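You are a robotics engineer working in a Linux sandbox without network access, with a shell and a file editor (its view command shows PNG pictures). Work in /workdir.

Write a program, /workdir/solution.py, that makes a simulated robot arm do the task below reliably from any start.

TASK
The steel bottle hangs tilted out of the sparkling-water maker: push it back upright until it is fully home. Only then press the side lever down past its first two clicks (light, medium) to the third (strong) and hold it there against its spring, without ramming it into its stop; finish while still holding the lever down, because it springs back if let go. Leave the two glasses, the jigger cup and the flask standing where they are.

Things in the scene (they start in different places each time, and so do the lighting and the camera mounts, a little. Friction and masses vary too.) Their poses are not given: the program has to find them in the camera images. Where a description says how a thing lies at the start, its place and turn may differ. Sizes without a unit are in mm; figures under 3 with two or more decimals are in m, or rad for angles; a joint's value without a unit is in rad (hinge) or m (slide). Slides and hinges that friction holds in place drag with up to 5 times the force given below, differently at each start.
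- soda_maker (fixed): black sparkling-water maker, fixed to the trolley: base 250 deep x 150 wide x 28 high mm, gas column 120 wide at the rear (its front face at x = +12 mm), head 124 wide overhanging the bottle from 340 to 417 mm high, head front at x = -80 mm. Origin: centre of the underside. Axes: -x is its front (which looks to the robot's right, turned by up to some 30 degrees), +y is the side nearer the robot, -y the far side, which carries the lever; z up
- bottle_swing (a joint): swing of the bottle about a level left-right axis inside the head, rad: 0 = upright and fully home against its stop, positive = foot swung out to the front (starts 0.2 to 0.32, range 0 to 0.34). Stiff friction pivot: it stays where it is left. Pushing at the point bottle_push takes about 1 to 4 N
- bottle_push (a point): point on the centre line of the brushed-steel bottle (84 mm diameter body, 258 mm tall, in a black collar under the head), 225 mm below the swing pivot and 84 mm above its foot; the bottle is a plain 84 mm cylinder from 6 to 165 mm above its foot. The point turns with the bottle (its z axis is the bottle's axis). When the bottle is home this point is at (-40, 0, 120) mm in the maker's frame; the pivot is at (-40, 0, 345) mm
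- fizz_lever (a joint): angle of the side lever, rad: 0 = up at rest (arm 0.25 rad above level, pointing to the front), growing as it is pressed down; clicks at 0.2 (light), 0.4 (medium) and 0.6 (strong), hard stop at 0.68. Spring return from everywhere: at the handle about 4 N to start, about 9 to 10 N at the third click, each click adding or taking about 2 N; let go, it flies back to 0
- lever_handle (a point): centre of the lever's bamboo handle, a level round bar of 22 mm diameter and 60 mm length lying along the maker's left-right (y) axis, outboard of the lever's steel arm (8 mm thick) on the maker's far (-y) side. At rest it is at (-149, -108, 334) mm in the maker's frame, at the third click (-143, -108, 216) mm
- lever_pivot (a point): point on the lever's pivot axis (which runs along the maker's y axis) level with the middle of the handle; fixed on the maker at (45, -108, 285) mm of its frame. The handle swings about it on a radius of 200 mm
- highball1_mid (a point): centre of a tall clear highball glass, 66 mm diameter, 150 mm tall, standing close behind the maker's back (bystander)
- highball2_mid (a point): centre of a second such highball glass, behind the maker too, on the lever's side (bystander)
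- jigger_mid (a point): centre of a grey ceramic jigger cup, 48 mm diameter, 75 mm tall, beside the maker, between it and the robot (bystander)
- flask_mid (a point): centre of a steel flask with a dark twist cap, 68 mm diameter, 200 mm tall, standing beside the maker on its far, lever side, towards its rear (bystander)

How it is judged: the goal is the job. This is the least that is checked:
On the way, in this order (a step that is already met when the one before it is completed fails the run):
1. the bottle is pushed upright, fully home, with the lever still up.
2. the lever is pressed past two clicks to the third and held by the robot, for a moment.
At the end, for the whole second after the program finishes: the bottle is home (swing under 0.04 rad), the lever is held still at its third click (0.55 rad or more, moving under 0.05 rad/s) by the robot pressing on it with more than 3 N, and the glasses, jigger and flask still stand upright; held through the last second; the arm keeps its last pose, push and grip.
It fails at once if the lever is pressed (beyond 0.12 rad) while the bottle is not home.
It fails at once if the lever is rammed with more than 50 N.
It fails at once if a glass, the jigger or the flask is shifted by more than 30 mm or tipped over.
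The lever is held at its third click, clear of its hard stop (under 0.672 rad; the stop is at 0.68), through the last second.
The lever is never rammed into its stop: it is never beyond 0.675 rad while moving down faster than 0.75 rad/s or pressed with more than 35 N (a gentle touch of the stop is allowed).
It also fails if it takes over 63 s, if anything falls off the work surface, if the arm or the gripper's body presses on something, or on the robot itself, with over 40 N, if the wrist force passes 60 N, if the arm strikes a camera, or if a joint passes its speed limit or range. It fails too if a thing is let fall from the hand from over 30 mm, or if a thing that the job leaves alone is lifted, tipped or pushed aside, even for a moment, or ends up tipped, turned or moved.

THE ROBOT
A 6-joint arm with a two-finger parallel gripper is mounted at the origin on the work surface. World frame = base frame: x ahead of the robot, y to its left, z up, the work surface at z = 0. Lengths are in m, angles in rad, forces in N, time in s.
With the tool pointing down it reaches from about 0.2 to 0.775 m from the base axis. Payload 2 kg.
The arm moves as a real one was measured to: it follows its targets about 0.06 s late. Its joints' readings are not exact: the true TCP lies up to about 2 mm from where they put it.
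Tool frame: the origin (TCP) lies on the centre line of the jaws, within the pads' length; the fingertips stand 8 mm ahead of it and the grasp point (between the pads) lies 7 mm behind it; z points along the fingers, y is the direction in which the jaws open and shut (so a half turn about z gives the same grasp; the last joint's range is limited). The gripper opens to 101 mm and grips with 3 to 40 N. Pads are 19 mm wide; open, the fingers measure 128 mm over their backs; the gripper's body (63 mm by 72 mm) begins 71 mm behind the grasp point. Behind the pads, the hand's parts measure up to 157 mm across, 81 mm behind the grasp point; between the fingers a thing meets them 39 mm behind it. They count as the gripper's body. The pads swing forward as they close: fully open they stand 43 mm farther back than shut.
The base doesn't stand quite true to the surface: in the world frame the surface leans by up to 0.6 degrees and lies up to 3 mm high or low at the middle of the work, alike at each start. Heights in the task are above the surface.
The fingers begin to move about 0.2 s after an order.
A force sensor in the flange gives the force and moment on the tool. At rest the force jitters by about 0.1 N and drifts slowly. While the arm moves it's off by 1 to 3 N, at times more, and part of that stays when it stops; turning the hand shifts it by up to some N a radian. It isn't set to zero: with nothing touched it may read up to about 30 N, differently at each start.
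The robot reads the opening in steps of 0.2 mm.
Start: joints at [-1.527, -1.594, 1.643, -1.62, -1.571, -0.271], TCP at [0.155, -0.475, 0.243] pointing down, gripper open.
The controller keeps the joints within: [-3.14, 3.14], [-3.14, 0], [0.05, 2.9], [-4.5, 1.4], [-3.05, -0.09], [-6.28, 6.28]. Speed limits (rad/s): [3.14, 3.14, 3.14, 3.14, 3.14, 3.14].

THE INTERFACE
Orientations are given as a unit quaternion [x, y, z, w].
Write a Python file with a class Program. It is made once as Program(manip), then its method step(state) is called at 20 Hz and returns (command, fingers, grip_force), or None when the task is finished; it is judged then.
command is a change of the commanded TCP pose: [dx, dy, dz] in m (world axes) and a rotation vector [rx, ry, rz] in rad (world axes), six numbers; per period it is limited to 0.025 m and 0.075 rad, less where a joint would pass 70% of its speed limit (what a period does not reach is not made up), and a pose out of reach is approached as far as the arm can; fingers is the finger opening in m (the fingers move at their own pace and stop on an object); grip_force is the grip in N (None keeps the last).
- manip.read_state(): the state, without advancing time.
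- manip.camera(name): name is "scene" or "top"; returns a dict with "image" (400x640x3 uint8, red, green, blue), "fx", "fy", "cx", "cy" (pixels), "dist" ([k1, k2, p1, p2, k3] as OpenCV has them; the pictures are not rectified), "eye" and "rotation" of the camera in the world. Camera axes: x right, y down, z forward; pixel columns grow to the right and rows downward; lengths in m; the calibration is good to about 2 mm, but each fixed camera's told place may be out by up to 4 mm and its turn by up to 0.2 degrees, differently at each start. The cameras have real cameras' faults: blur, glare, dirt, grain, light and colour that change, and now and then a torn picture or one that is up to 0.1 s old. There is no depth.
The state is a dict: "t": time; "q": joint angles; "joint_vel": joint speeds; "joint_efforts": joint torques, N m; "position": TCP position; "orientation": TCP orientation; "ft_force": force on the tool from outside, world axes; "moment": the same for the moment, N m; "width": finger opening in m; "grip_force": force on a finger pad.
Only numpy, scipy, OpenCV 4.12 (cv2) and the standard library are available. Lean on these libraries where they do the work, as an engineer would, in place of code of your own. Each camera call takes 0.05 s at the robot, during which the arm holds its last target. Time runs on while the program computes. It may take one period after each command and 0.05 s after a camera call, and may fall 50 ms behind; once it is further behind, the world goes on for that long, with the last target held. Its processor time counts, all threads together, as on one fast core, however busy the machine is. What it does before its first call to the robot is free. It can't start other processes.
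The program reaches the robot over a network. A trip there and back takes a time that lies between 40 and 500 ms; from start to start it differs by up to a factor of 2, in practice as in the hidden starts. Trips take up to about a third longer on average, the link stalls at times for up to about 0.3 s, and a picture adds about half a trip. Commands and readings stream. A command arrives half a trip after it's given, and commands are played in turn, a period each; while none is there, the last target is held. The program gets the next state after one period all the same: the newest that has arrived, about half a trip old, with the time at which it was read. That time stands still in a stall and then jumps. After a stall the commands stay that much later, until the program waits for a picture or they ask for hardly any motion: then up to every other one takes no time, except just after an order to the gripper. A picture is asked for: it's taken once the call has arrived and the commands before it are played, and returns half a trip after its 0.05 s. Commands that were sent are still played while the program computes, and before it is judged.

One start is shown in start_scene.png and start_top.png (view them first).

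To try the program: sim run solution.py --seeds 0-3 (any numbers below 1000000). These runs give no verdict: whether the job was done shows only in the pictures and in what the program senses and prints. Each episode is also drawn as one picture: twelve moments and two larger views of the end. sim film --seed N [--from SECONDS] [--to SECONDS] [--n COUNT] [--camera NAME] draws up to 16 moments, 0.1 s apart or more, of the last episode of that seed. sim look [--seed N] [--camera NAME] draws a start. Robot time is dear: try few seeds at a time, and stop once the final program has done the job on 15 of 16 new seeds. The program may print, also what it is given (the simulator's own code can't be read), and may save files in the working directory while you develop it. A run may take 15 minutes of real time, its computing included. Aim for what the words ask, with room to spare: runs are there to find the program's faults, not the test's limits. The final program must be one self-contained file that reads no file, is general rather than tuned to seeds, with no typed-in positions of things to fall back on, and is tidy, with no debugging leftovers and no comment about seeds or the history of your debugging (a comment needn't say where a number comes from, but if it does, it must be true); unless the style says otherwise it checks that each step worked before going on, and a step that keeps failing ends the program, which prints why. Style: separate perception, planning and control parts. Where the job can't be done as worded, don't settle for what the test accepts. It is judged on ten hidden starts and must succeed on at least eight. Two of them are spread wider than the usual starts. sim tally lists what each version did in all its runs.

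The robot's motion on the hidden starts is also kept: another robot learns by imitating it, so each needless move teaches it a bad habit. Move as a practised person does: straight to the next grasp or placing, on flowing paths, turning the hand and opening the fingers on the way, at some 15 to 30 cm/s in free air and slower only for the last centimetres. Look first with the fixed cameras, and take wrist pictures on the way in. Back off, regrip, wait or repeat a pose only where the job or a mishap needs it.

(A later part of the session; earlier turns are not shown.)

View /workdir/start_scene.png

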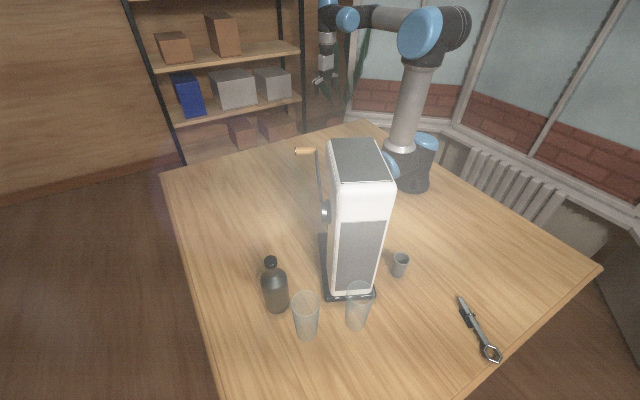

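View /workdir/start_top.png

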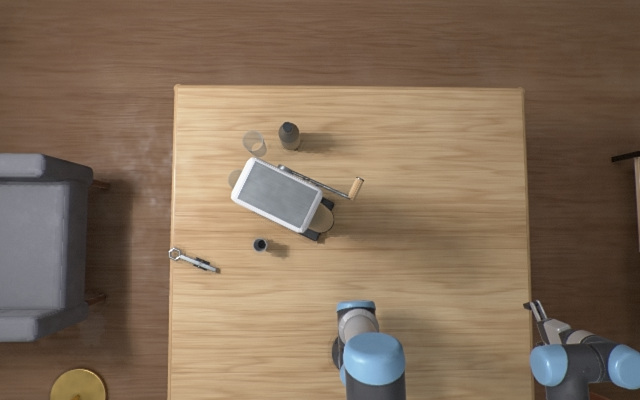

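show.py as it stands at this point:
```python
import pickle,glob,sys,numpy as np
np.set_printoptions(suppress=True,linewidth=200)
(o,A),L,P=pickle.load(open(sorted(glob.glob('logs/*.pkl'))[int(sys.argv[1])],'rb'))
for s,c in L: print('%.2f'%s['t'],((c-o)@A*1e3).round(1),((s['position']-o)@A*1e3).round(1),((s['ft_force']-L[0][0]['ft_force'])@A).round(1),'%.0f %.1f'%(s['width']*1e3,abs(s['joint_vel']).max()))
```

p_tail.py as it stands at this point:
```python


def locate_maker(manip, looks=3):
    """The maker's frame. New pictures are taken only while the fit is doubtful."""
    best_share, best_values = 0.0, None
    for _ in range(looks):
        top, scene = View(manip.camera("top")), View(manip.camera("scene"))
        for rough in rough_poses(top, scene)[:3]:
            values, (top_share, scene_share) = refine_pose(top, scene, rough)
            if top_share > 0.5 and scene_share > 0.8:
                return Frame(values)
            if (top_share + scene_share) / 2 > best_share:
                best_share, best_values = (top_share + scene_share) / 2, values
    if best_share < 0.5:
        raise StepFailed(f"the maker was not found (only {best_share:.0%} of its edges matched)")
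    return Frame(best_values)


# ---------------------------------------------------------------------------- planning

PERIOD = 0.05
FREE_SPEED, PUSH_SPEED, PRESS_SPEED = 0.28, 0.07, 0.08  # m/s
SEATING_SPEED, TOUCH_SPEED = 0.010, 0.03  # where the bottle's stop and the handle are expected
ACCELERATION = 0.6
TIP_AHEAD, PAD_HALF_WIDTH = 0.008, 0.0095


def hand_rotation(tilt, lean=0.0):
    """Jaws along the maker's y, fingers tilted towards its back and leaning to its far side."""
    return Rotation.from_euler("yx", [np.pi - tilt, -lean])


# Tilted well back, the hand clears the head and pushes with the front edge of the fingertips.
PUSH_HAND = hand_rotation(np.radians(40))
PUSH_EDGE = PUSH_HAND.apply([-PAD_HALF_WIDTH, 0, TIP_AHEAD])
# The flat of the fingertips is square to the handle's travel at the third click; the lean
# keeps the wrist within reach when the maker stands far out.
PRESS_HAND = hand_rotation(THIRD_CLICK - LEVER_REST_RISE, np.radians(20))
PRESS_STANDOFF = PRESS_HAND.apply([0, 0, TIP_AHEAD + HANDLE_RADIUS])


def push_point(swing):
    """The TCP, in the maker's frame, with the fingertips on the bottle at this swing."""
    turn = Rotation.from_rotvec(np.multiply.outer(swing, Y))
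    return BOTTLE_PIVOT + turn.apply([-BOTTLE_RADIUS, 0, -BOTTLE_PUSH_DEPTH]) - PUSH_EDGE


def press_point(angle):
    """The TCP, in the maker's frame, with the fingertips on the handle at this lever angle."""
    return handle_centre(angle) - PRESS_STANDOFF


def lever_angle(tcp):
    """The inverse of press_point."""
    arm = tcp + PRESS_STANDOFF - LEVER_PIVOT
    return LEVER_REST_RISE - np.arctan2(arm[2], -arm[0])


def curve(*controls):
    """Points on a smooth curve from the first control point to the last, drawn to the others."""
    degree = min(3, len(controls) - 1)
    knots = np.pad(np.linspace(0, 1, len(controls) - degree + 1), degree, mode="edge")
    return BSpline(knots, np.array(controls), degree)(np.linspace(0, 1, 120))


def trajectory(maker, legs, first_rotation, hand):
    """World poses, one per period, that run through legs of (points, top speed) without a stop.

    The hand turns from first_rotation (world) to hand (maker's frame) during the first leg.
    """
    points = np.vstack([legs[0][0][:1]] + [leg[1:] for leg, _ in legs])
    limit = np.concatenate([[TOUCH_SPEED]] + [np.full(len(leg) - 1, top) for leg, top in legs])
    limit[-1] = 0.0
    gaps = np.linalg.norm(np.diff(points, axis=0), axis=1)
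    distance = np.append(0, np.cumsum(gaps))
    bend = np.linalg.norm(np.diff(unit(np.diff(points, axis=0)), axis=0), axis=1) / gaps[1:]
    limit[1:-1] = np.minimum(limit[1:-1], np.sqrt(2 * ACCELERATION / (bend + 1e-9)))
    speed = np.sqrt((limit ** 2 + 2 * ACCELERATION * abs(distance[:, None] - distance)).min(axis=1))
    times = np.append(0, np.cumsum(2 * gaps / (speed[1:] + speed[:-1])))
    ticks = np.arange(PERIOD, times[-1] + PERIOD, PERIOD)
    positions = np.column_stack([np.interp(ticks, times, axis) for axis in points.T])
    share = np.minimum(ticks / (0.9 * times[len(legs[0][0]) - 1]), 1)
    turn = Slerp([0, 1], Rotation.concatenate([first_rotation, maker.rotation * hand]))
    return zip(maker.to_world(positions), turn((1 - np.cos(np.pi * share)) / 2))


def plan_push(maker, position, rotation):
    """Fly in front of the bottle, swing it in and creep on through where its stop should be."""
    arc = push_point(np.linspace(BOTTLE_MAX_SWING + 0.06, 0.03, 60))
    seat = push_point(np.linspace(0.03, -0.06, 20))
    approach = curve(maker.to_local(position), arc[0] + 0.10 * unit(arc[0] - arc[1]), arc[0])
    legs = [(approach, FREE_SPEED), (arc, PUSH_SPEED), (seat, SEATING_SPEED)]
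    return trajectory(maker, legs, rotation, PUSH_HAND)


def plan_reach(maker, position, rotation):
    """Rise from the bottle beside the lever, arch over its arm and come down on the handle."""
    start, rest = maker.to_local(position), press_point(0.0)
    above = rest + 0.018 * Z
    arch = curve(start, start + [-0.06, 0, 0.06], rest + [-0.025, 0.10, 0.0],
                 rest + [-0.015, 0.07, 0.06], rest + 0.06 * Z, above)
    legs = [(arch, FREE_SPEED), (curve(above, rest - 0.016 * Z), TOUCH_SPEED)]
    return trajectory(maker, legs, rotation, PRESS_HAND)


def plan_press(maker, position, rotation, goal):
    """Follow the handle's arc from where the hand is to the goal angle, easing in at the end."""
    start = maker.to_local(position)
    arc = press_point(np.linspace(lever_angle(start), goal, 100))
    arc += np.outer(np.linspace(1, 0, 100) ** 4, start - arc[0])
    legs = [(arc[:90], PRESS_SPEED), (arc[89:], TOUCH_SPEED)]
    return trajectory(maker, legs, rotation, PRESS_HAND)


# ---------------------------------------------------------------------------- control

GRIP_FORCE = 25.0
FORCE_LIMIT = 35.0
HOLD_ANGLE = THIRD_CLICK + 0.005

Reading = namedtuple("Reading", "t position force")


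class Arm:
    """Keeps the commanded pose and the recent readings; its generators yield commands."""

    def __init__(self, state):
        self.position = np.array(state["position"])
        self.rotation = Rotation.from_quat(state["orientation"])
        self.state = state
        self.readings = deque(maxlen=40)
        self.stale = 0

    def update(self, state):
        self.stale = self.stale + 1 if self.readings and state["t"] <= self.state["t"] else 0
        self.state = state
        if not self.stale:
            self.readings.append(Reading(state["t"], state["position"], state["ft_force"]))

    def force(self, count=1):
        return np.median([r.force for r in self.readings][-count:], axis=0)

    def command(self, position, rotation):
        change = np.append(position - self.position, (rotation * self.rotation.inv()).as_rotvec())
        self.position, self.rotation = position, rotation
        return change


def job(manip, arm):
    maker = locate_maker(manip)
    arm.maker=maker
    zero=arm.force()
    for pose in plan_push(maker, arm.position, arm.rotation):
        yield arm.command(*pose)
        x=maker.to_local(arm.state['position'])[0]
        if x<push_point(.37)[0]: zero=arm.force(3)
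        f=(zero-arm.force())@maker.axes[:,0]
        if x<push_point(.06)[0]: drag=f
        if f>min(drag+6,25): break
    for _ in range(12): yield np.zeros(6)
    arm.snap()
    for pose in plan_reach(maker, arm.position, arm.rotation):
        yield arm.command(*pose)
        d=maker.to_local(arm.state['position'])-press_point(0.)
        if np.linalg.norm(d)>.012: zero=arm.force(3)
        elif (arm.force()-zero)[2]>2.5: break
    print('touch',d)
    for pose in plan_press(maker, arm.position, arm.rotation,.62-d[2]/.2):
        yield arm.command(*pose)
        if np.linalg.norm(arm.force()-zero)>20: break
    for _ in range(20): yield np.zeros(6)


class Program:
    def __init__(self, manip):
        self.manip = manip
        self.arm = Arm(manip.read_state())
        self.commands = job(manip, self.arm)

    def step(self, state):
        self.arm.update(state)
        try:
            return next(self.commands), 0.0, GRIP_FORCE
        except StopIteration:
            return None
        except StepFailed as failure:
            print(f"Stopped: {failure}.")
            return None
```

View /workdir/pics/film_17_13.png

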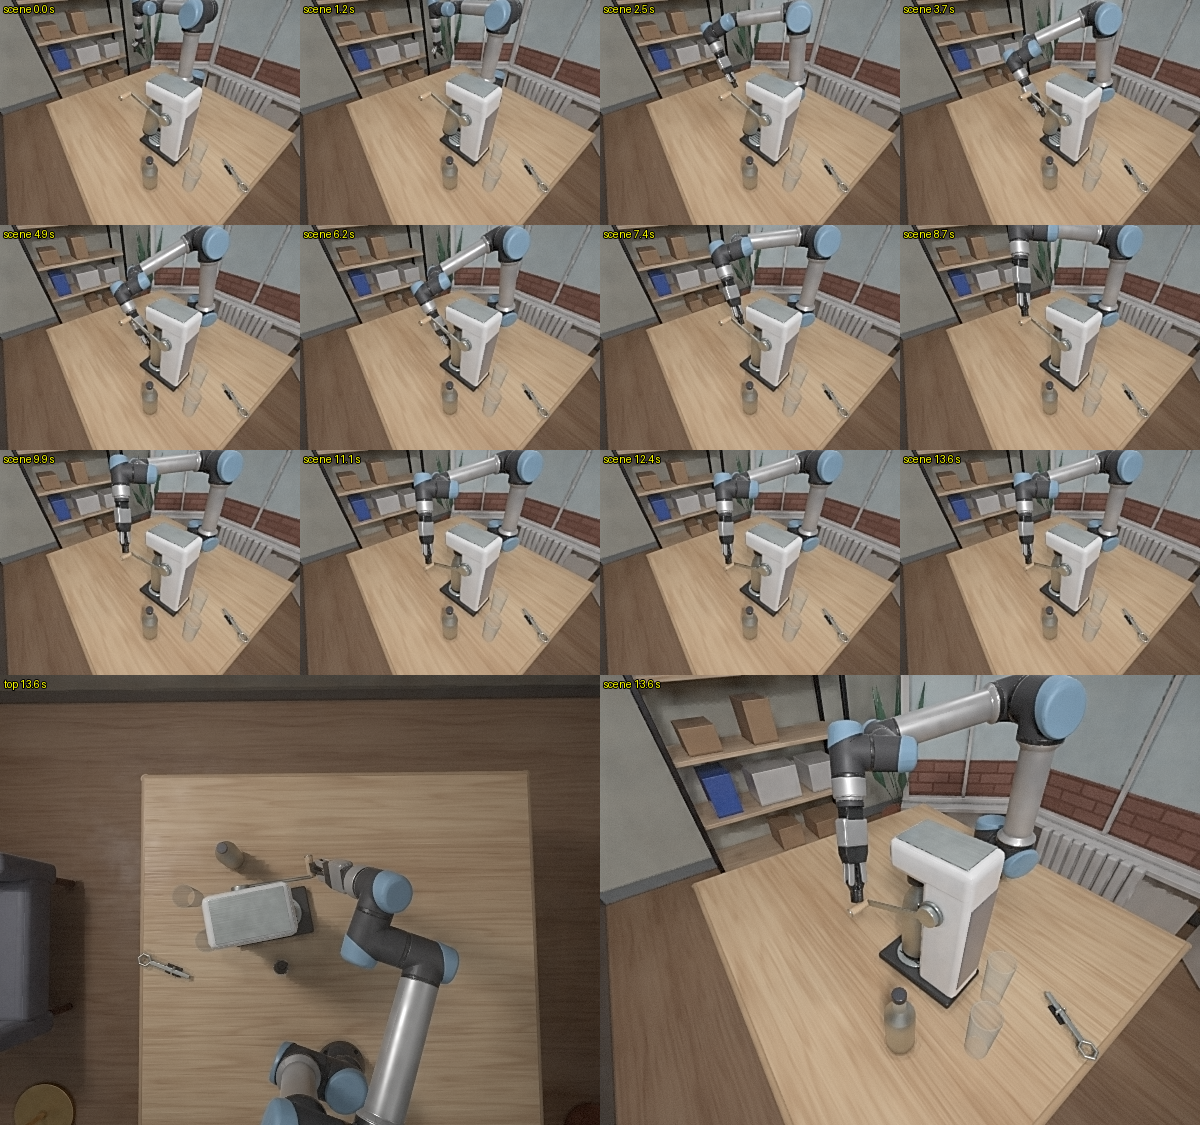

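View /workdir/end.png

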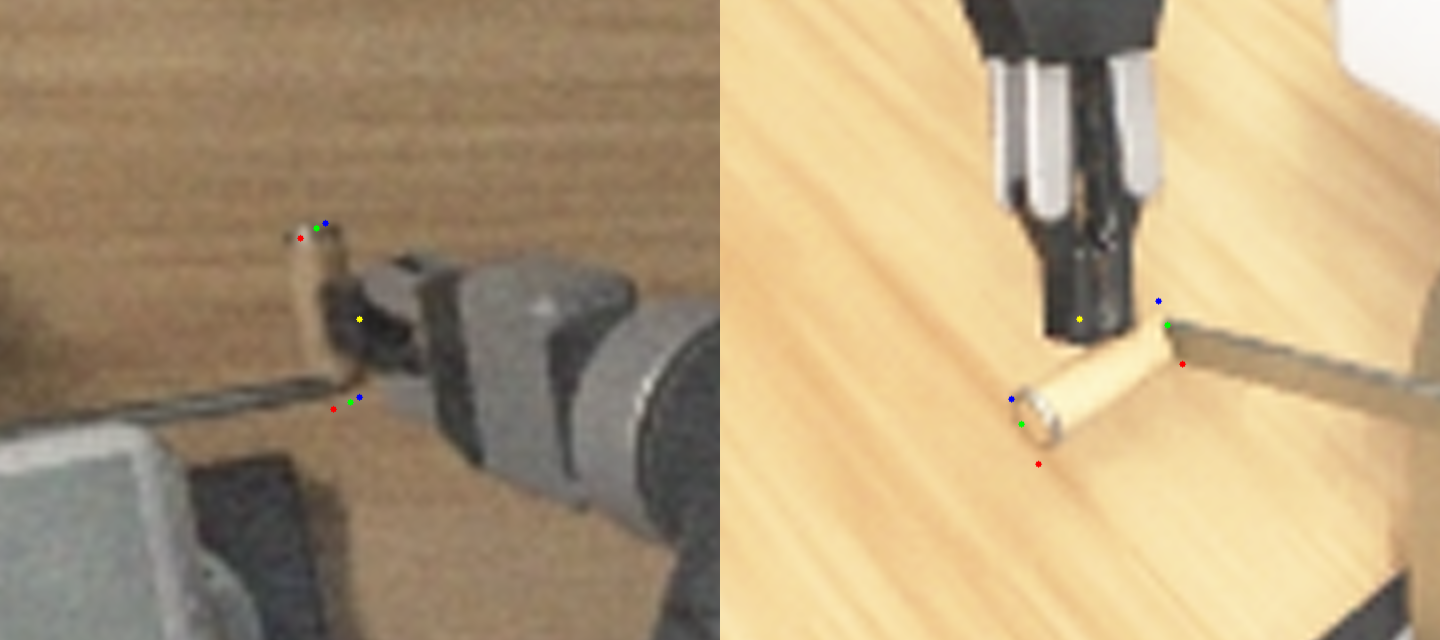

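```bash
cd /workdir; python3 - <<'E'
s=open('p_tail.py').read()
def between(a,b,new):
    global s
    i=s.index(a); j=s.index(b,i); s=s[:i]+new+s[j:]
between('PERIOD = 0.05','def hand_rotation','''PERIOD = 0.05
FREE_SPEED, PUSH_SPEED, PRESS_SPEED = 0.28, 0.08, 0.09  # m/s
SEATING_SPEED, TOUCH_SPEED = 0.007, 0.03  # where the bottle's stop and the handle are expected
ACCELERATION = 0.6
SEATING_SWINGS = (0.035, -0.055)  # the bottle's stop is felt for between these swings
TOUCH_ANGLES = (-0.10, 0.14)  # the handle is felt for between these lever angles
TIP_AHEAD, PAD_HALF_WIDTH, FINGER_THICKNESS = 0.008, 0.0095, 0.0135


''')
between('PRESS_STANDOFF =','def push_point','''PRESS_EDGE = PRESS_HAND.apply([0, FINGER_THICKNESS, TIP_AHEAD])
PRESS_NORMAL = unit(np.cross(Y, PRESS_HAND.apply(X)))


''')
between('def press_point','def curve','''def press_point(angle):
    """The TCP, in the maker's frame, with the fingertips on the handle at this lever angle.

    The handle rolls under the fingertips, passing their middle halfway down.
    """
    rolled = HANDLE_RADIUS * np.multiply.outer(angle - THIRD_CLICK / 2, PRESS_HAND.apply(X))
    return handle_centre(angle) + HANDLE_RADIUS * PRESS_NORMAL + rolled - PRESS_EDGE


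def swing_at(tcp):
    """The inverse of push_point."""
    swings = np.linspace(0.5, -0.2, 36)
    return np.interp(tcp[..., 0], push_point(swings)[:, 0], swings)


def angle_at(tcp):
    """The inverse of press_point."""
    angles = np.linspace(0.8, -0.3, 56)
    return np.interp(tcp[..., 2], press_point(angles)[:, 2], angles)


''')
between('def plan_push','class Program','''def plan_push(maker, position, rotation):
    """Fly in front of the bottle, swing it in and creep on through where its stop should be."""
    arc = push_point(np.linspace(BOTTLE_MAX_SWING + 0.04, SEATING_SWINGS[0], 120))
    seat = push_point(np.linspace(*SEATING_SWINGS, 120))
    approach = curve(maker.to_local(position), arc[0] + 0.10 * unit(arc[0] - arc[1]), arc[0])
    legs = [(approach, FREE_SPEED), (arc, PUSH_SPEED), (seat, SEATING_SPEED)]
    return trajectory(maker, legs, rotation, PUSH_HAND)


def plan_reach(maker, position, rotation):
    """Come down on the handle; from the bottle, first rise beside the lever and arch over it."""
    start = maker.to_local(position)
    touch = press_point(np.linspace(*TOUCH_ANGLES, 60))
    above = touch[0]
    rise = [start + [-0.05, 0, 0.04], above + [-0.01, 0.095, -0.05], above + [0, 0.075, 0.03]]
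    arch = curve(start, *(rise if start[1] > LEVER_ARM_Y else []),
                 above + 0.03 * unit(above - touch[1]), above)
    return trajectory(maker, [(arch, FREE_SPEED), (touch, TOUCH_SPEED)], rotation, PRESS_HAND)


def plan_lever_arc(maker, position, rotation, goal):
    """Follow the handle's arc from where the hand is to the goal angle, easing in at the end."""
    arc = press_point(np.linspace(angle_at(maker.to_local(position)), goal, 100))
    legs = [(arc[:92], PRESS_SPEED), (arc[91:], TOUCH_SPEED)]
    return trajectory(maker, legs, rotation, PRESS_HAND)


def plan_withdrawal(maker, position, rotation, distance):
    """Draw the hand straight back along its fingers."""
    ends = maker.to_local(np.array([position, position - distance * rotation.apply(Z)]))
    legs = [(curve(*ends), PRESS_SPEED)]
    return trajectory(maker, legs, rotation, maker.rotation.inv() * rotation)


# ---------------------------------------------------------------------------- control

GRIP_FORCE = 25.0  # N
BLOCKED_FORCE = 32.0  # more than the bottle's friction or the lever's spring can give
SEATED_FORCE = 4.5  # rise over the bottle's friction that marks its stop
TOUCH_FORCE = 2.2
HOLD_FORCES = (4.0, 20.0)
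SEATING_LEAD = 0.0025  # most the target may run ahead of the hand's last known place
ARM_STIFFNESS = 12000.0  # N/m
TRIES = 2

Reading = namedtuple("Reading", "position force")


class Arm:
    """Keeps the commanded pose and the recent readings."""

    def __init__(self, state):
        self.position = np.array(state["position"])
        self.rotation = Rotation.from_quat(state["orientation"])
        self.time = -np.inf
        self.readings = deque(maxlen=60)

    def update(self, state):
        if state["t"] > self.time:
            self.time = state["t"]
            self.readings.append(Reading(state["position"], state["ft_force"]))

    def recent(self, maker, count):
        """The last count readings, in the maker's frame."""
        positions, forces = np.swapaxes(list(self.readings)[-count:], 0, 1)
        return Reading(maker.to_local(positions), forces @ maker.axes)

    def latest(self, maker):
        return Reading(*(values[0] for values in self.recent(maker, 1)))

    def steady_force(self, maker, count=5):
        return np.median(self.recent(maker, count).force, axis=0)

    def move_to(self, position, rotation):
        change = np.append(position - self.position, (rotation * self.rotation.inv()).as_rotvec())
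        self.position, self.rotation = position, rotation
        return change

    def hold(self):
        return np.zeros(6)


def seat_bottle(arm, maker):
    """Push the bottle in until the force rises over its friction where its stop should be."""
    poses = deque(plan_push(maker, arm.position, arm.rotation))
    zero, friction, waited = arm.steady_force(maker), 0.0, 0.0
    seating_from = push_point(SEATING_SWINGS[0])[0]
    while waited < 1.5:
        tcp, force = arm.latest(maker)
        swing, push = swing_at(tcp), (zero - force)[0]
        if swing < SEATING_SWINGS[0] + 0.015:
            if push > 1.1 * friction + SEATED_FORCE:
                print(f"Bottle home: its stop was felt {swing:+.3f} rad from where it was seen.")
                return
        elif np.linalg.norm(force - zero) > BLOCKED_FORCE:
            raise StepFailed("the hand was blocked before the bottle was home")
        elif swing > BOTTLE_MAX_SWING + 0.02:
            zero = arm.steady_force(maker, 9)
        else:
            friction = max((zero - arm.steady_force(maker))[0], 0.0)
        # Readings come late; limiting the lead limits the force with which the stop is met.
        lead = maker.to_local(arm.position)[0] - max(tcp[0], seating_from)
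        if poses and lead < SEATING_LEAD + friction / ARM_STIFFNESS / 2:
            waited = 0.0
            yield arm.move_to(*poses.popleft())
        else:
            waited += PERIOD
            yield arm.hold()
    raise StepFailed("the bottle's stop was not felt")


def touch_handle(arm, maker):
    """Come down on the handle; returns the lever angle at first touch and the unloaded force."""
    zero = None
    for pose in plan_reach(maker, arm.position, arm.rotation):
        yield arm.move_to(*pose)
        tcp, force = arm.latest(maker)
        if zero is None or tcp[1] > LEVER_ARM_Y or angle_at(tcp) < TOUCH_ANGLES[0] / 2:
            zero = arm.steady_force(maker)
            if tcp[2] > LEVER_PIVOT[2] and np.linalg.norm(force - zero) > BLOCKED_FORCE / 2:
                raise StepFailed("the hand met something on its way to the lever")
        elif (arm.steady_force(maker) - zero) @ PRESS_NORMAL > TOUCH_FORCE:
            positions, forces = arm.recent(maker, 16)
            onset = np.convolve(forces @ PRESS_NORMAL, [1, 1, -1, -1], "valid").argmax() + 1
            return angle_at(positions[onset]), zero
    raise StepFailed("the lever's handle was not felt")


def press_lever(arm, maker):
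    """Press the lever to its third click, measured from the first touch, and see that it holds."""
    touched, zero = yield from touch_handle(arm, maker)
    # At rest the fingertips meet the handle's travel at a slant, which magnifies the error felt.
    error = np.clip(touched * np.cos(THIRD_CLICK), -0.035, 0.035)

    def angle():
        return angle_at(arm.latest(maker).position) - error

    def spring_force():
        upwards = np.cross(Y, unit(handle_centre(angle()) - LEVER_PIVOT))
        return (arm.steady_force(maker, 3) - zero) @ upwards

    for pose in plan_lever_arc(maker, arm.position, arm.rotation, THIRD_CLICK + 0.01 + error):
        yield arm.move_to(*pose)
        if spring_force() > BLOCKED_FORCE:
            raise StepFailed("the lever was blocked before its third click")
    for _ in range(round(1.0 / PERIOD)):
        yield arm.hold()
    report = f"{angle():.3f} rad, {spring_force():.1f} N"
    if abs(angle() - THIRD_CLICK) > 0.035 or not HOLD_FORCES[0] < spring_force() < HOLD_FORCES[1]:
        raise StepFailed(f"the lever is not held at its third click ({report})")
    print(f"Lever held at its third click: {report}.")


def job(manip, arm):
    """Yield the job's commands. A failed step is tried again after backing off and a new look."""
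    maker = locate_maker(manip)
    for step, back_off in ((seat_bottle, 0.18), (press_lever, 0.19)):
        for tries_left in reversed(range(TRIES)):
            try:
                yield from step(arm, maker)
                break
            except StepFailed as failure:
                if not tries_left:
                    raise
                print(f"Trying again: {failure}.")
            for pose in plan_withdrawal(maker, arm.position, arm.rotation, back_off):
                yield arm.move_to(*pose)
            maker = locate_maker(manip)


''')
s=s.replace('''def plan_withdrawal(maker, position, rotation, distance):
    """Draw the hand straight back along its fingers."""
    ends = maker.to_local(np.array([position, position - distance * rotation.apply(Z)]))
    legs = [(curve(*ends), PRESS_SPEED)]
    return trajectory(maker, legs, rotation, maker.rotation.inv() * rotation)
''','''def plan_withdrawal(maker, position, rotation, height):
    """Draw the hand straight back along its fingers, at least up to this height."""
    start, hand = maker.to_local(position), maker.rotation.inv() * rotation
    back = hand.apply(-Z)
    line = curve(start, start + back * max(height - start[2], 0.02) / back[2])
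    return trajectory(maker, [(line, FREE_SPEED / 2)], rotation, hand)
''').replace("back_off in ((seat_bottle, 0.18), (press_lever, 0.19))","clear_height in ((seat_bottle, 0.28), (press_lever, 0.42))").replace("back_off","clear_height").replace("plan_lever_arc","plan_press")
open('p_tail.py','w').write(s)
E
cat p_head.py p_tail.py > solution.py; cat solution.py dbg_tail.py > dbg.py
cat > geo.py <<'E'
from solution import *
import itertools
def fk(q):
    T=np.diag([-1.,-1,1,1]);P=[]
    for t,d,a,al in zip(q,[.1625,0,0,.1333,.0997,.325],[0,-.425,-.3922,0,0,0],[np.pi/2,0,0,np.pi/2,-np.pi/2,0]):
        c,s,ca,sa=np.cos(t),np.sin(t),np.cos(al),np.sin(al)
        T=T@np.array([[c,-s*ca,s*sa,a*c],[s,c*ca,-c*sa,a*s],[0,sa,ca,d],[0,0,0,1]]);P.append(T)
    return P
def ik(q,p,R):
    for _ in range(6):
        P=fk(q);T=P[-1];e=np.r_[p-T[:3,3],Rotation.from_matrix(R@T[:3,:3].T).as_rotvec()]
        J=np.array([np.r_[np.cross(A[:3,2],T[:3,3]-A[:3,3]),A[:3,2]] for A in [np.eye(4)]+P[:-1]]).T
        q=q+np.linalg.solve(J.T@J+1e-5*np.eye(6),J.T@e)
    return q,np.linalg.norm(e)
h=handle_centre(0.);lev=np.vstack([np.linspace(h-.03*Y,h+.027*Y,12),np.linspace(h+.027*Y,LEVER_PIVOT+.027*Y,30)])
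head=np.array([(-.08,y,z) for y in np.linspace(-.062,.062,9) for z in np.linspace(.2,.417,20)])
def clr(P,p,R):
    L=abs(R.inv().apply(P-p)[:,None]-[[0,0,-.012],[0,0,-.055],[0,0,-.2]])-[[.0095,.0135,.02],[.017,.033,.025],[.04,.045,.122]]
    return np.linalg.norm(np.maximum(L,0),axis=-1).min()
for x,y,yaw in itertools.product((.41,.65),(0,.34),(.8,1.95)):
    m=Frame(np.array([x,y,0,yaw,0,0]));q=np.array([-1.5273,-1.5939,1.6434,-1.6203,-1.5708,-.2713])
    a=list(plan_push(m,np.array([.1548,-.4754,.243]),Rotation.from_quat([.8092,-.5875,0,0])));b=list(plan_reach(m,*a[-1]));c=list(plan_press(m,*b[-1],.61))
    Q=[];E=0;A=a+b+c
    for p,R in A: q,e=ik(q,p,R.as_matrix());Q.append(q);E=max(E,e)
    Q=np.array(Q)
    print(x,y,yaw,'err %.4f'%E,Q.min(0).round(2),Q.max(0).round(2),'qd %.2f'%(abs(np.diff(Q,axis=0)).max()*20),'rot %.3f'%max((u[1]*v[1].inv()).magnitude() for u,v in zip(A,A[1:])),
      'lever %.3f %.3f'%(min(clr(m.to_world(lev),*u) for u in a)-.011,min(clr(m.to_world(lev),*u) for u in b if m.to_local(u[0])[1]>-.1)-.011),'head %.3f'%min(clr(m.to_world(head),*u) for u in b[10:]+c))
E
python3 geo.py; sim run dbg.py --seeds 0-2
```

```text
0.41 0 0.8 err 0.0000 [-1.63 -2.25  1.65 -1.84 -1.57 -1.84] [-1.11 -1.6   2.41 -1.19 -0.97 -0.35] qd 0.86 rot 0.065 lever 0.049 0.024 head 0.040
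0.41 0 1.95 err 0.0000 [-1.52 -1.59  1.11 -1.62 -1.59 -1.83] [-0.66 -1.09  1.65 -1.03 -1.1  -1.14] qd 0.59 rot 0.031 lever 0.049 0.024 head 0.040
0.41 0.34 0.8 err 2.8264 [ -68.39  -65.2  -116.43  -26.89   -2.51  -23.64] [-1.5  19.01 77.73 34.8  36.66 33.7 ] qd 3353.23 rot 0.039 lever 0.049 0.024 head 0.040
0.41 0.34 1.95 err 0.0000 [-1.52 -1.7   1.33 -1.94 -1.58 -1.84] [-0.05 -1.38  1.89 -1.2  -0.97 -0.45] qd 0.64 rot 0.025 lever 0.049 0.024 head 0.040
0.65 0 0.8 err 0.0000 [-1.52 -1.71  1.39 -2.22 -1.57 -1.83] [-0.63 -1.45  2.06 -1.4  -0.87  0.14] qd 0.97 rot 0.051 lever 0.049 0.024 head 0.040
0.65 0 1.95 err 0.7504 [-1.52 -2.19 -3.37 -2.57 -1.58 -1.83] [-0.47  0.93  3.23  0.94 -1.08 -0.92] qd 88.52 rot 0.025 lever 0.049 0.024 head 0.040
0.65 0.34 0.8 err 0.0000 [-1.52 -2.07  1.43 -2.84 -1.57 -1.84] [ 0.1  -1.4   2.34 -1.37 -0.9   0.9 ] qd 1.39 rot 0.035 lever 0.049 0.024 head 0.040
0.65 0.34 1.95 err 0.0014 [-1.52 -1.64 -0.87 -1.62 -1.58 -1.83] [-0.03 -0.06  1.69 -0.81 -0.96 -0.43] qd 2.41 rot 0.025 lever 0.049 0.024 head 0.040
seed 0: ran (12.78 s, 0.07 s of it while the program computed)
  peaks (forces smoothed over 0.04 s; joint_speed as a share of its limit): {'wrist_N': 31.45, 'joint_speed': 0.25}
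  printed:
    maker [ 0.584  0.143 -0.004] [ 1.046 -0.002  0.014] t 0.525
    Bottle home: its stop was felt -0.007 rad from where it was seen.
    Lever held at its third click: 0.604 rad, 10.2 N.
seed 1: ran (12.32 s, 0.13 s of it while the program computed)
  peaks (forces smoothed over 0.04 s; joint_speed as a share of its limit): {'wrist_N': 26.86, 'joint_speed': 0.22}
  printed:
    maker [ 0.535  0.178 -0.005] [ 1.372 -0.003  0.015] t 0.5833
    Bottle home: its stop was felt +0.009 rad from where it was seen.
    Lever held at its third click: 0.603 rad, 9.1 N.
seed 2: ran (12.16 s, 0.12 s of it while the program computed)
  peaks (forces smoothed over 0.04 s; joint_speed as a share of its limit): {'wrist_N': 19.86, 'joint_speed': 0.22}
  printed:
    maker [ 0.594  0.064 -0.006] [ 1.42e+00 -1.00e-03  9.00e-03] t 0.5083
    Bottle home: its stop was felt +0.006 rad from where it was seen.
    Lever held at its third click: 0.603 rad, 9.4 N.
seed 0 drawn, picture: /workdir/pics/film_20_0.png
seed 1 drawn, picture: /workdir/pics/film_20_1.png
seed 2 drawn, picture: /workdir/pics/film_20_2.png
3 run
```

```bash
cd /workdir; for i in -3 -2 -1; do echo == $i; python3 show.py $i | awk '$1>4.3 && $1<6.6' | awk 'NR%2==0'; done; python3 show.py -1 | awk '$1>7.2'
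```

```text
== -3
4.37 [-98.5   0.  120.8] [-100.5   -0.4  121.5] [-5.  -1.8  3.4] -0 0.0
4.46 [-97.9   0.  120.7] [-99.9  -0.4 121.4] [-4.3 -1.7  4. ] -0 0.0
4.56 [-97.2  -0.  120.6] [-99.2  -0.4 121.2] [-4.3 -1.8  4. ] -0 0.0
4.67 [-96.5   0.  120.4] [-98.5  -0.4 121.1] [-4.4 -1.9  3.9] -0 0.0
4.75 [-95.8  -0.  120.3] [-97.9  -0.4 121. ] [-4.5 -1.7  3.6] -0 0.0
4.87 [-95.1   0.  120.2] [-97.1  -0.4 120.8] [-4.6 -2.   3.4] -0 0.0
4.97 [-94.4   0.  120. ] [-96.4  -0.4 120.7] [-5.  -1.9  3.3] -0 0.0
5.07 [-93.7  -0.  119.9] [-95.8  -0.4 120.5] [-8.1 -0.7  4.9] -0 0.0
5.17 [-98.4  -0.  123.9] [-95.6  -0.5 120.5] [-13.3   0.6   8.1] 0 0.0
5.27 [-106.8   -0.3  132.4] [-95.4  -0.6 120.5] [-18.6   2.3  11.5] 0 0.0
5.37 [-117.5   -1.1  146.7] [-97.   -0.1 122.3] [ 0.1  0.9 -1.5] -0 0.1
5.47 [-128.7   -2.9  167.8] [-103.2   -0.   128.5] [-1.4  0.3 -1.7] -0 0.1
5.56 [-138.    -5.6  193.9] [-112.3   -0.5  139.2] [ 0.2  2.  -0.9] -0 0.2
5.66 [-144.    -9.   221.1] [-123.5   -1.9  157. ] [-1.5  0.6 -3.1] -0 0.3
5.77 [-147.8  -12.7  248.6] [-134.8   -4.5  183.5] [-2.8 -0.6  0.4] -0 0.3
5.85 [-149.8  -16.7  276.2] [-141.1   -7.2  205.9] [-2.6  0.6 -0.7] -0 0.3
5.96 [-150.7  -21.1  303.8] [-146.3  -11.   235.6] [-0.8  1.9 -1.5] -0 0.3
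6.07 [-150.7  -26.1  331.4] [-149.3  -15.2  265.5] [-1.5  2.   0.6] -0 0.4
6.16 [-149.6  -33.1  358.5] [-150.4  -19.1  290.9] [-0.5  0.3 -0.4] -0 0.4
6.26 [-146.7  -45.2  382.2] [-150.8  -23.7  318.5] [-3.5  0.  -0.3] -0 0.5
6.36 [-142.6  -64.3  396.3] [-150.3  -29.6  345.9] [ 0.   2.2 -1.1] -0 0.6
6.47 [-139.   -88.8  401. ] [-148.  -40.  374.] [0.2 0.7 0.9] -0 0.7
6.57 [-138.8 -107.5  396.1] [-144.3  -56.2  392.3] [-0.5  0.1 -0.3] -0 0.7
== -2
4.38 [-99.8  -0.  121.1] [-101.8   -0.4  121.7] [-5.3  0.4 -0.6] 0 0.0
4.48 [-99.1   0.  120.9] [-101.1   -0.4  121.6] [-5.9  0.7 -0.6] 0 0.0
4.59 [-98.4  -0.  120.8] [-100.4   -0.4  121.4] [-5.9  0.5 -0.9] 0 0.0
4.67 [-97.7   0.  120.7] [-99.9  -0.4 121.3] [-6.1  0.5 -0.5] 0 0.0
4.78 [-97.   -0.  120.5] [-99.1  -0.4 121.1] [-5.5  0.3 -0.5] 0 0.0
4.89 [-96.4   0.  120.4] [-98.4  -0.4 121. ] [-5.6  0.1  0.3] 0 0.0
4.97 [-95.7   0.  120.3] [-97.8  -0.4 120.9] [-6.4  0.   0.3] 0 0.0
5.08 [-95.    0.  120.1] [-97.   -0.5 120.7] [-5.6  0.4  0.4] 0 0.0
5.18 [-94.3   0.  120. ] [-96.5  -0.5 120.6] [-9.6  0.8  3.7] 0 0.0
5.28 [-99.  -0. 124.] [-96.2  -0.7 120.6] [-16.1   3.5   7.8] 0 0.0
5.38 [-107.3   -0.3  132.5] [-96.   -0.8 120.5] [-23.    6.2  12.5] 0 0.0
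5.49 [-118.1   -1.1  146.8] [-97.4  -0.2 122. ] [-1.1  1.3 -3.8] 0 0.1
5.58 [-129.3   -2.9  167.9] [-102.5    0.   127.2] [-1.2  1.5 -4.2] -0 0.2
5.69 [-138.4   -5.6  194.1] [-112.9   -0.5  139.3] [-2.   1.8 -4.7] -0 0.3
5.78 [-144.4   -9.   221.2] [-123.1   -1.7  155.4] [-1.7  1.3 -5.2] -0 0.4
5.88 [-148.1  -12.7  248.7] [-133.7   -4.1  179.3] [-1.8  2.2 -4. ] -0 0.4
5.98 [-150.   -16.8  276.4] [-141.4   -7.2  206.1] [-4.1  4.  -3.6] -0 0.4
6.07 [-150.8  -21.2  304. ] [-145.7  -10.1  228.9] [-2.9  0.6 -1.1] -0 0.4
6.19 [-150.8  -26.2  331.6] [-149.3  -14.9  263.4] [-0.1  2.3 -2.6] -0 0.5
6.28 [-149.6  -33.1  358.6] [-150.4  -18.4  286.5] [-1.9  2.  -1.8] -0 0.5
6.38 [-146.7  -45.3  382.3] [-150.9  -23.4  316.4] [-1.5  3.1 -2.1] -0 0.5
6.48 [-142.6  -64.4  396.4] [-150.4  -29.1  343.9] [-2.2  1.9 -2.8] -0 0.6
6.59 [-139.  -89.  401.] [-148.2  -39.1  372.2] [-2.1  3.1 -1. ] -0 0.7
== -1
4.38 [-99.   -0.  120.9] [-101.    -0.1  121.4] [-4.5 -3.8  5.3] -0 0.0
4.48 [-98.4  -0.  120.8] [-100.3   -0.1  121.2] [-4.5 -3.6  5.4] -0 0.0
4.58 [-97.7  -0.  120.7] [-99.6  -0.1 121.1] [-4.6 -4.   5.6] -0 0.0
4.67 [-97.    0.  120.5] [-99.   -0.1 121. ] [-4.9 -3.4  5.3] -0 0.0
4.78 [-96.3   0.  120.4] [-98.3  -0.1 120.8] [-5.4 -3.6  5.7] -0 0.0
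4.87 [-95.6  -0.  120.2] [-97.6  -0.1 120.7] [-5.3 -3.6  5.8] -0 0.0
4.98 [-94.9   0.  120.1] [-96.8  -0.1 120.5] [-4.9 -3.6  5.3] -0 0.0
5.08 [-94.2   0.  120. ] [-96.2  -0.1 120.4] [-5.3 -3.9  5.4] -0 0.0
5.18 [-93.6  -0.  119.9] [-95.5  -0.1 120.3] [-5.6 -3.5  5.6] -0 0.0
5.28 [-92.9   0.  119.7] [-94.8  -0.1 120.1] [-5.4 -3.8  5.8] -0 0.0
5.37 [-92.2  -0.  119.6] [-94.2  -0.1 120. ] [-5.  -3.7  6. ] -0 0.0
5.48 [-91.5   0.  119.5] [-93.4  -0.1 119.9] [-5.3 -3.6  5.9] -0 0.0
5.58 [-93.3  -0.  121.2] [-92.9  -0.2 119.8] [-10.5  -2.3   8.9] -0 0.0
5.68 [-99.6  -0.1 127. ] [-92.6  -0.4 119.7] [-21.4   2.6  17.3] 0 0.0
5.78 [-109.4   -0.6  138.3] [-92.5  -0.5 119.7] [-24.9   4.5  18.7] 0 0.1
5.89 [-120.8   -1.8  155.8] [-96.4   0.  123.7] [-1.6 -5.5  3.1] -0 0.2
5.98 [-131.6   -4.1  180. ] [-103.8   -0.2  131.3] [ 0.2 -4.5  3.2] -0 0.4
6.08 [-139.4   -7.2  206.7] [-114.5   -1.   145.3] [ 0.1 -3.9  1.2] -0 0.5
6.18 [-144.6  -10.7  234. ] [-125.8   -2.7  165.9] [-1.8 -4.4  3.3] -0 0.6
6.28 [-147.8  -14.6  261.5] [-135.4   -5.6  191.7] [-2.6 -3.   3. ] -0 0.5
6.38 [-149.6  -18.8  289.1] [-142.    -8.9  218.9] [-2.1 -4.5  3.1] -0 0.5
6.47 [-150.3  -23.4  316.8] [-146.   -12.2  244. ] [-1.2 -3.4  3.4] -0 0.5
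6.58 [-150.2  -29.   344.2] [-148.8  -16.5  273.9] [-2.2 -3.6  2.6] -0 0.6
7.23 [-144.6 -117.6  378.1] [-138.5  -97.3  400.1] [ 1.6 -4.2  3. ] -0 0.4
7.29 [-145.5 -117.6  376.1] [-138.8 -107.2  396. ] [-1.1 -4.2  2.5] -0 0.3
7.33 [-146.  -117.6  374.7] [-139.8 -112.1  391.7] [-0.4 -5.4  2.3] -0 0.3
7.38 [-146.6 -117.6  373.3] [-141.4 -115.6  386.2] [-0.4 -5.4  2.5] -0 0.2
7.43 [-147.1 -117.6  371.9] [-143.2 -117.1  381.5] [-0.6 -4.7  1.7] -0 0.2
7.48 [-147.6 -117.6  370.5] [-144.5 -117.6  378.1] [-0.  -4.6  1.8] -0 0.2
7.53 [-148.2 -117.7  369.1] [-145.4 -117.6  376. ] [ 0.5 -4.3  2.4] -0 0.1
7.59 [-148.7 -117.7  367.7] [-146.1 -117.6  374.4] [ 0.3 -4.2  2.4] -0 0.1
7.62 [-149.2 -117.7  366.3] [-146.4 -117.6  373.8] [ 0.3 -4.2  2.6] -0 0.1
7.67 [-149.7 -117.7  364.9] [-147.  -117.6  372.3] [ 0.  -3.7  2.6] -0 0.1
7.73 [-150.1 -117.7  363.4] [-147.6 -117.7  370.7] [ 0.6 -3.7  2.4] -0 0.1
7.78 [-150.6 -117.7  362. ] [-148.1 -117.7  369.3] [ 0.9 -4.1  1.9] -0 0.1
7.83 [-151.1 -117.7  360.6] [-148.6 -117.7  367.8] [ 0.  -4.   3.1] -0 0.1
7.88 [-151.5 -117.7  359.2] [-149.  -117.7  366.7] [ 0.5 -4.2  2.9] -0 0.1
7.92 [-152.  -117.7  357.7] [-149.5 -117.7  365.2] [ 0.3 -4.   2.9] -0 0.1
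7.97 [-152.4 -117.7  356.3] [-150.  -117.7  363.8] [-1.  -3.9  2.5] -0 0.1
8.03 [-152.8 -117.7  354.8] [-150.6 -117.7  362.2] [-0.6 -4.2  2.6] -0 0.1
8.08 [-153.2 -117.8  353.4] [-151.  -117.7  360.7] [ 0.5 -4.2  2.8] -0 0.1
8.13 [-153.6 -117.8  352. ] [-151.5 -117.7  359.3] [-0.3 -4.2  2.4] -0 0.1
8.17 [-154.  -117.8  350.5] [-151.8 -117.7  358.4] [-0.6 -3.6  2.9] -0 0.1
8.23 [-154.4 -117.8  349.1] [-152.1 -117.8  356.8] [ 0.2 -2.6  7.6] -0 0.1
8.28 [-154.8 -117.8  347.6] [-152.5 -117.8  355.6] [ 0.5 -2.4  7.4] -0 0.1
8.33 [-155.3 -117.8  345.4] [-152.9 -117.8  354.2] [-0.5 -3.   8.7] -0 0.1
8.38 [-156.1 -117.8  341.8] [-153.2 -117.8  353.1] [-0.1 -2.4  7.8] 0 0.1
8.43 [-157.1 -117.9  337.4] [-153.6 -117.8  351.4] [-0.1 -1.8  8.8] 0 0.1
8.48 [-157.9 -117.9  332.9] [-154.  -117.8  350. ] [ 0.6 -2.4  9.2] 0 0.1
8.53 [-158.6 -117.9  328.5] [-154.3 -117.9  348.8] [ 1.1 -1.5  8.9] 0 0.1
8.58 [-159.3 -117.9  324.1] [-154.9 -117.9  346.5] [ 1.3 -1.2  9.2] 0 0.2
8.63 [-159.8 -118.   319.6] [-155.6 -117.9  343.1] [-0.3 -1.6  8.7] 0 0.2
8.68 [-160.2 -118.   315.1] [-156.5 -117.9  338.8] [ 0.1 -1.6  7.6] 0 0.2
8.73 [-160.6 -118.   310.6] [-157.4 -117.9  334.2] [ 1.5 -3.   7.6] 0 0.2
8.78 [-160.8 -118.1  306.1] [-158.2 -117.9  329.6] [ 1.4 -3.5  6.5] 0 0.2
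8.82 [-161.  -118.1  301.6] [-158.8 -117.9  325.8] [ 1.1 -1.8  5.2] 0 0.2
8.88 [-161.1 -118.1  297.1] [-159.3 -118.   321.4] [ 0.7 -1.4  6.3] 0 0.2
8.93 [-161.  -118.1  292.6] [-159.8 -118.   316.3] [-0.3  0.5  9.3] 0 0.2
8.97 [-160.9 -118.2  288.1] [-160.1 -118.1  312.7] [-0.8 -1.  11.2] 0 0.2
9.03 [-160.6 -118.2  283.6] [-160.3 -118.1  307.6] [-0.9  0.2 12.6] 0 0.2
9.08 [-160.3 -118.2  279.2] [-160.5 -118.1  303.2] [-1.1  1.6 11.9] 0 0.2
9.12 [-159.9 -118.3  274.7] [-160.6 -118.1  299.4] [ 0.4  0.5 11.5] 0 0.2
9.18 [-159.3 -118.3  270.2] [-160.6 -118.1  294.8] [ 0.6  0.1 10. ] 0 0.2
9.23 [-158.7 -118.3  265.8] [-160.4 -118.1  289.4] [0.8 0.3 8.2] 0 0.2
9.28 [-158.  -118.3  261.3] [-160.2 -118.1  284.8] [ 1.1 -0.5  9.2] 0 0.2
9.33 [-157.2 -118.4  256.9] [-159.8 -118.2  280.4] [1.4 0.1 9.3] 0 0.2
9.38 [-156.2 -118.4  252.5] [-159.4 -118.2  276. ] [ 0.6  1.4 10.9] 0 0.2
9.43 [-155.2 -118.4  248.2] [-158.9 -118.3  272.4] [-0.4  2.8 13.1] 0 0.2
9.45 [-154.4 -118.5  245. ] [-158.6 -118.3  270.2] [-0.3  2.9 13.4] 0 0.2
9.53 [-154.  -118.5  243.2] [-157.5 -118.3  262.9] [-0.4  2.7 13. ] 0 0.2
9.58 [-153.6 -118.5  241.8] [-156.7 -118.4  258.5] [-0.5  3.3 13.1] 0 0.2
9.62 [-153.1 -118.5  240.3] [-155.9 -118.4  254.7] [ 0.8  1.7 12.4] 0 0.2
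9.68 [-152.7 -118.5  238.9] [-155.  -118.3  250.4] [-0.5  1.1 11.4] 0 0.2
9.73 [-152.3 -118.5  237.5] [-154.  -118.3  246.3] [1.1 1.  9.7] 0 0.1
9.78 [-152.  -118.5  236.6] [-153.5 -118.3  244.4] [ 0.5  1.5 10.7] 0 0.1
9.83 [-151.9 -118.5  236.1] [-153.  -118.4  242.7] [ 0.7  1.8 11.9] 0 0.1
9.87 [-151.9 -118.5  236.1] [-152.7 -118.4  241.8] [ 0.3  2.4 11.5] 0 0.1
9.93 [-151.9 -118.5  236.1] [-152.1 -118.4  240. ] [-0.2  3.4 12.6] 0 0.1
9.98 [-151.9 -118.5  236.1] [-151.7 -118.4  238.6] [-0.4  3.3 12.4] 0 0.1
10.03 [-151.9 -118.5  236.1] [-151.5 -118.4  237.8] [-0.2  3.7 11.7] 0 0.0
10.07 [-151.9 -118.5  236.1] [-151.3 -118.4  237.2] [-0.2  3.8 13. ] 0 0.0
10.13 [-151.9 -118.5  236.1] [-151.2 -118.4  237.1] [-0.1  3.3 13.1] 0 0.0
10.18 [-151.9 -118.5  236.1] [-151.2 -118.4  237.1] [ 0.1  3.6 13. ] 0 0.0
10.23 [-151.9 -118.5  236.1] [-151.2 -118.5  237.2] [-0.   3.7 13.3] 0 0.0
10.28 [-151.9 -118.5  236.1] [-151.2 -118.5  237.2] [ 0.5  3.6 13.2] 0 0.0
10.33 [-151.9 -118.5  236.1] [-151.2 -118.5  237.2] [ 0.1  3.7 13.1] 0 0.0
10.38 [-151.9 -118.5  236.1] [-151.2 -118.4  237.2] [-0.1  3.9 13.3] 0 0.0
10.43 [-151.9 -118.5  236.1] [-151.2 -118.5  237.2] [ 0.1  3.3 13.3] 0 0.0
10.48 [-151.9 -118.5  236.1] [-151.2 -118.5  237.2] [ 0.1  3.5 13.3] 0 0.0
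10.53 [-151.9 -118.5  236.1] [-151.2 -118.4  237.2] [ 0.2  3.6 13.1] 0 0.0
10.58 [-151.9 -118.5  236.1] [-151.2 -118.5  237.2] [ 0.   3.6 13.1] 0 0.0
10.63 [-151.9 -118.5  236.1] [-151.2 -118.5  237.2] [-0.   3.6 13.6] 0 0.0
10.68 [-151.9 -118.5  236.1] [-151.2 -118.5  237.2] [ 0.3  3.6 13.3] 0 0.0
10.73 [-151.9 -118.5  236.1] [-151.2 -118.5  237.2] [-0.1  3.8 12.8] 0 0.0
10.77 [-151.9 -118.5  236.1] [-151.2 -118.5  237.2] [ 0.2  3.9 13.5] 0 0.0
10.83 [-151.9 -118.5  236.1] [-151.2 -118.5  237.2] [-0.1  3.7 13.3] 0 0.0
10.88 [-151.9 -118.5  236.1] [-151.2 -118.5  237.2] [ 0.1  3.6 13.3] 0 0.0
```

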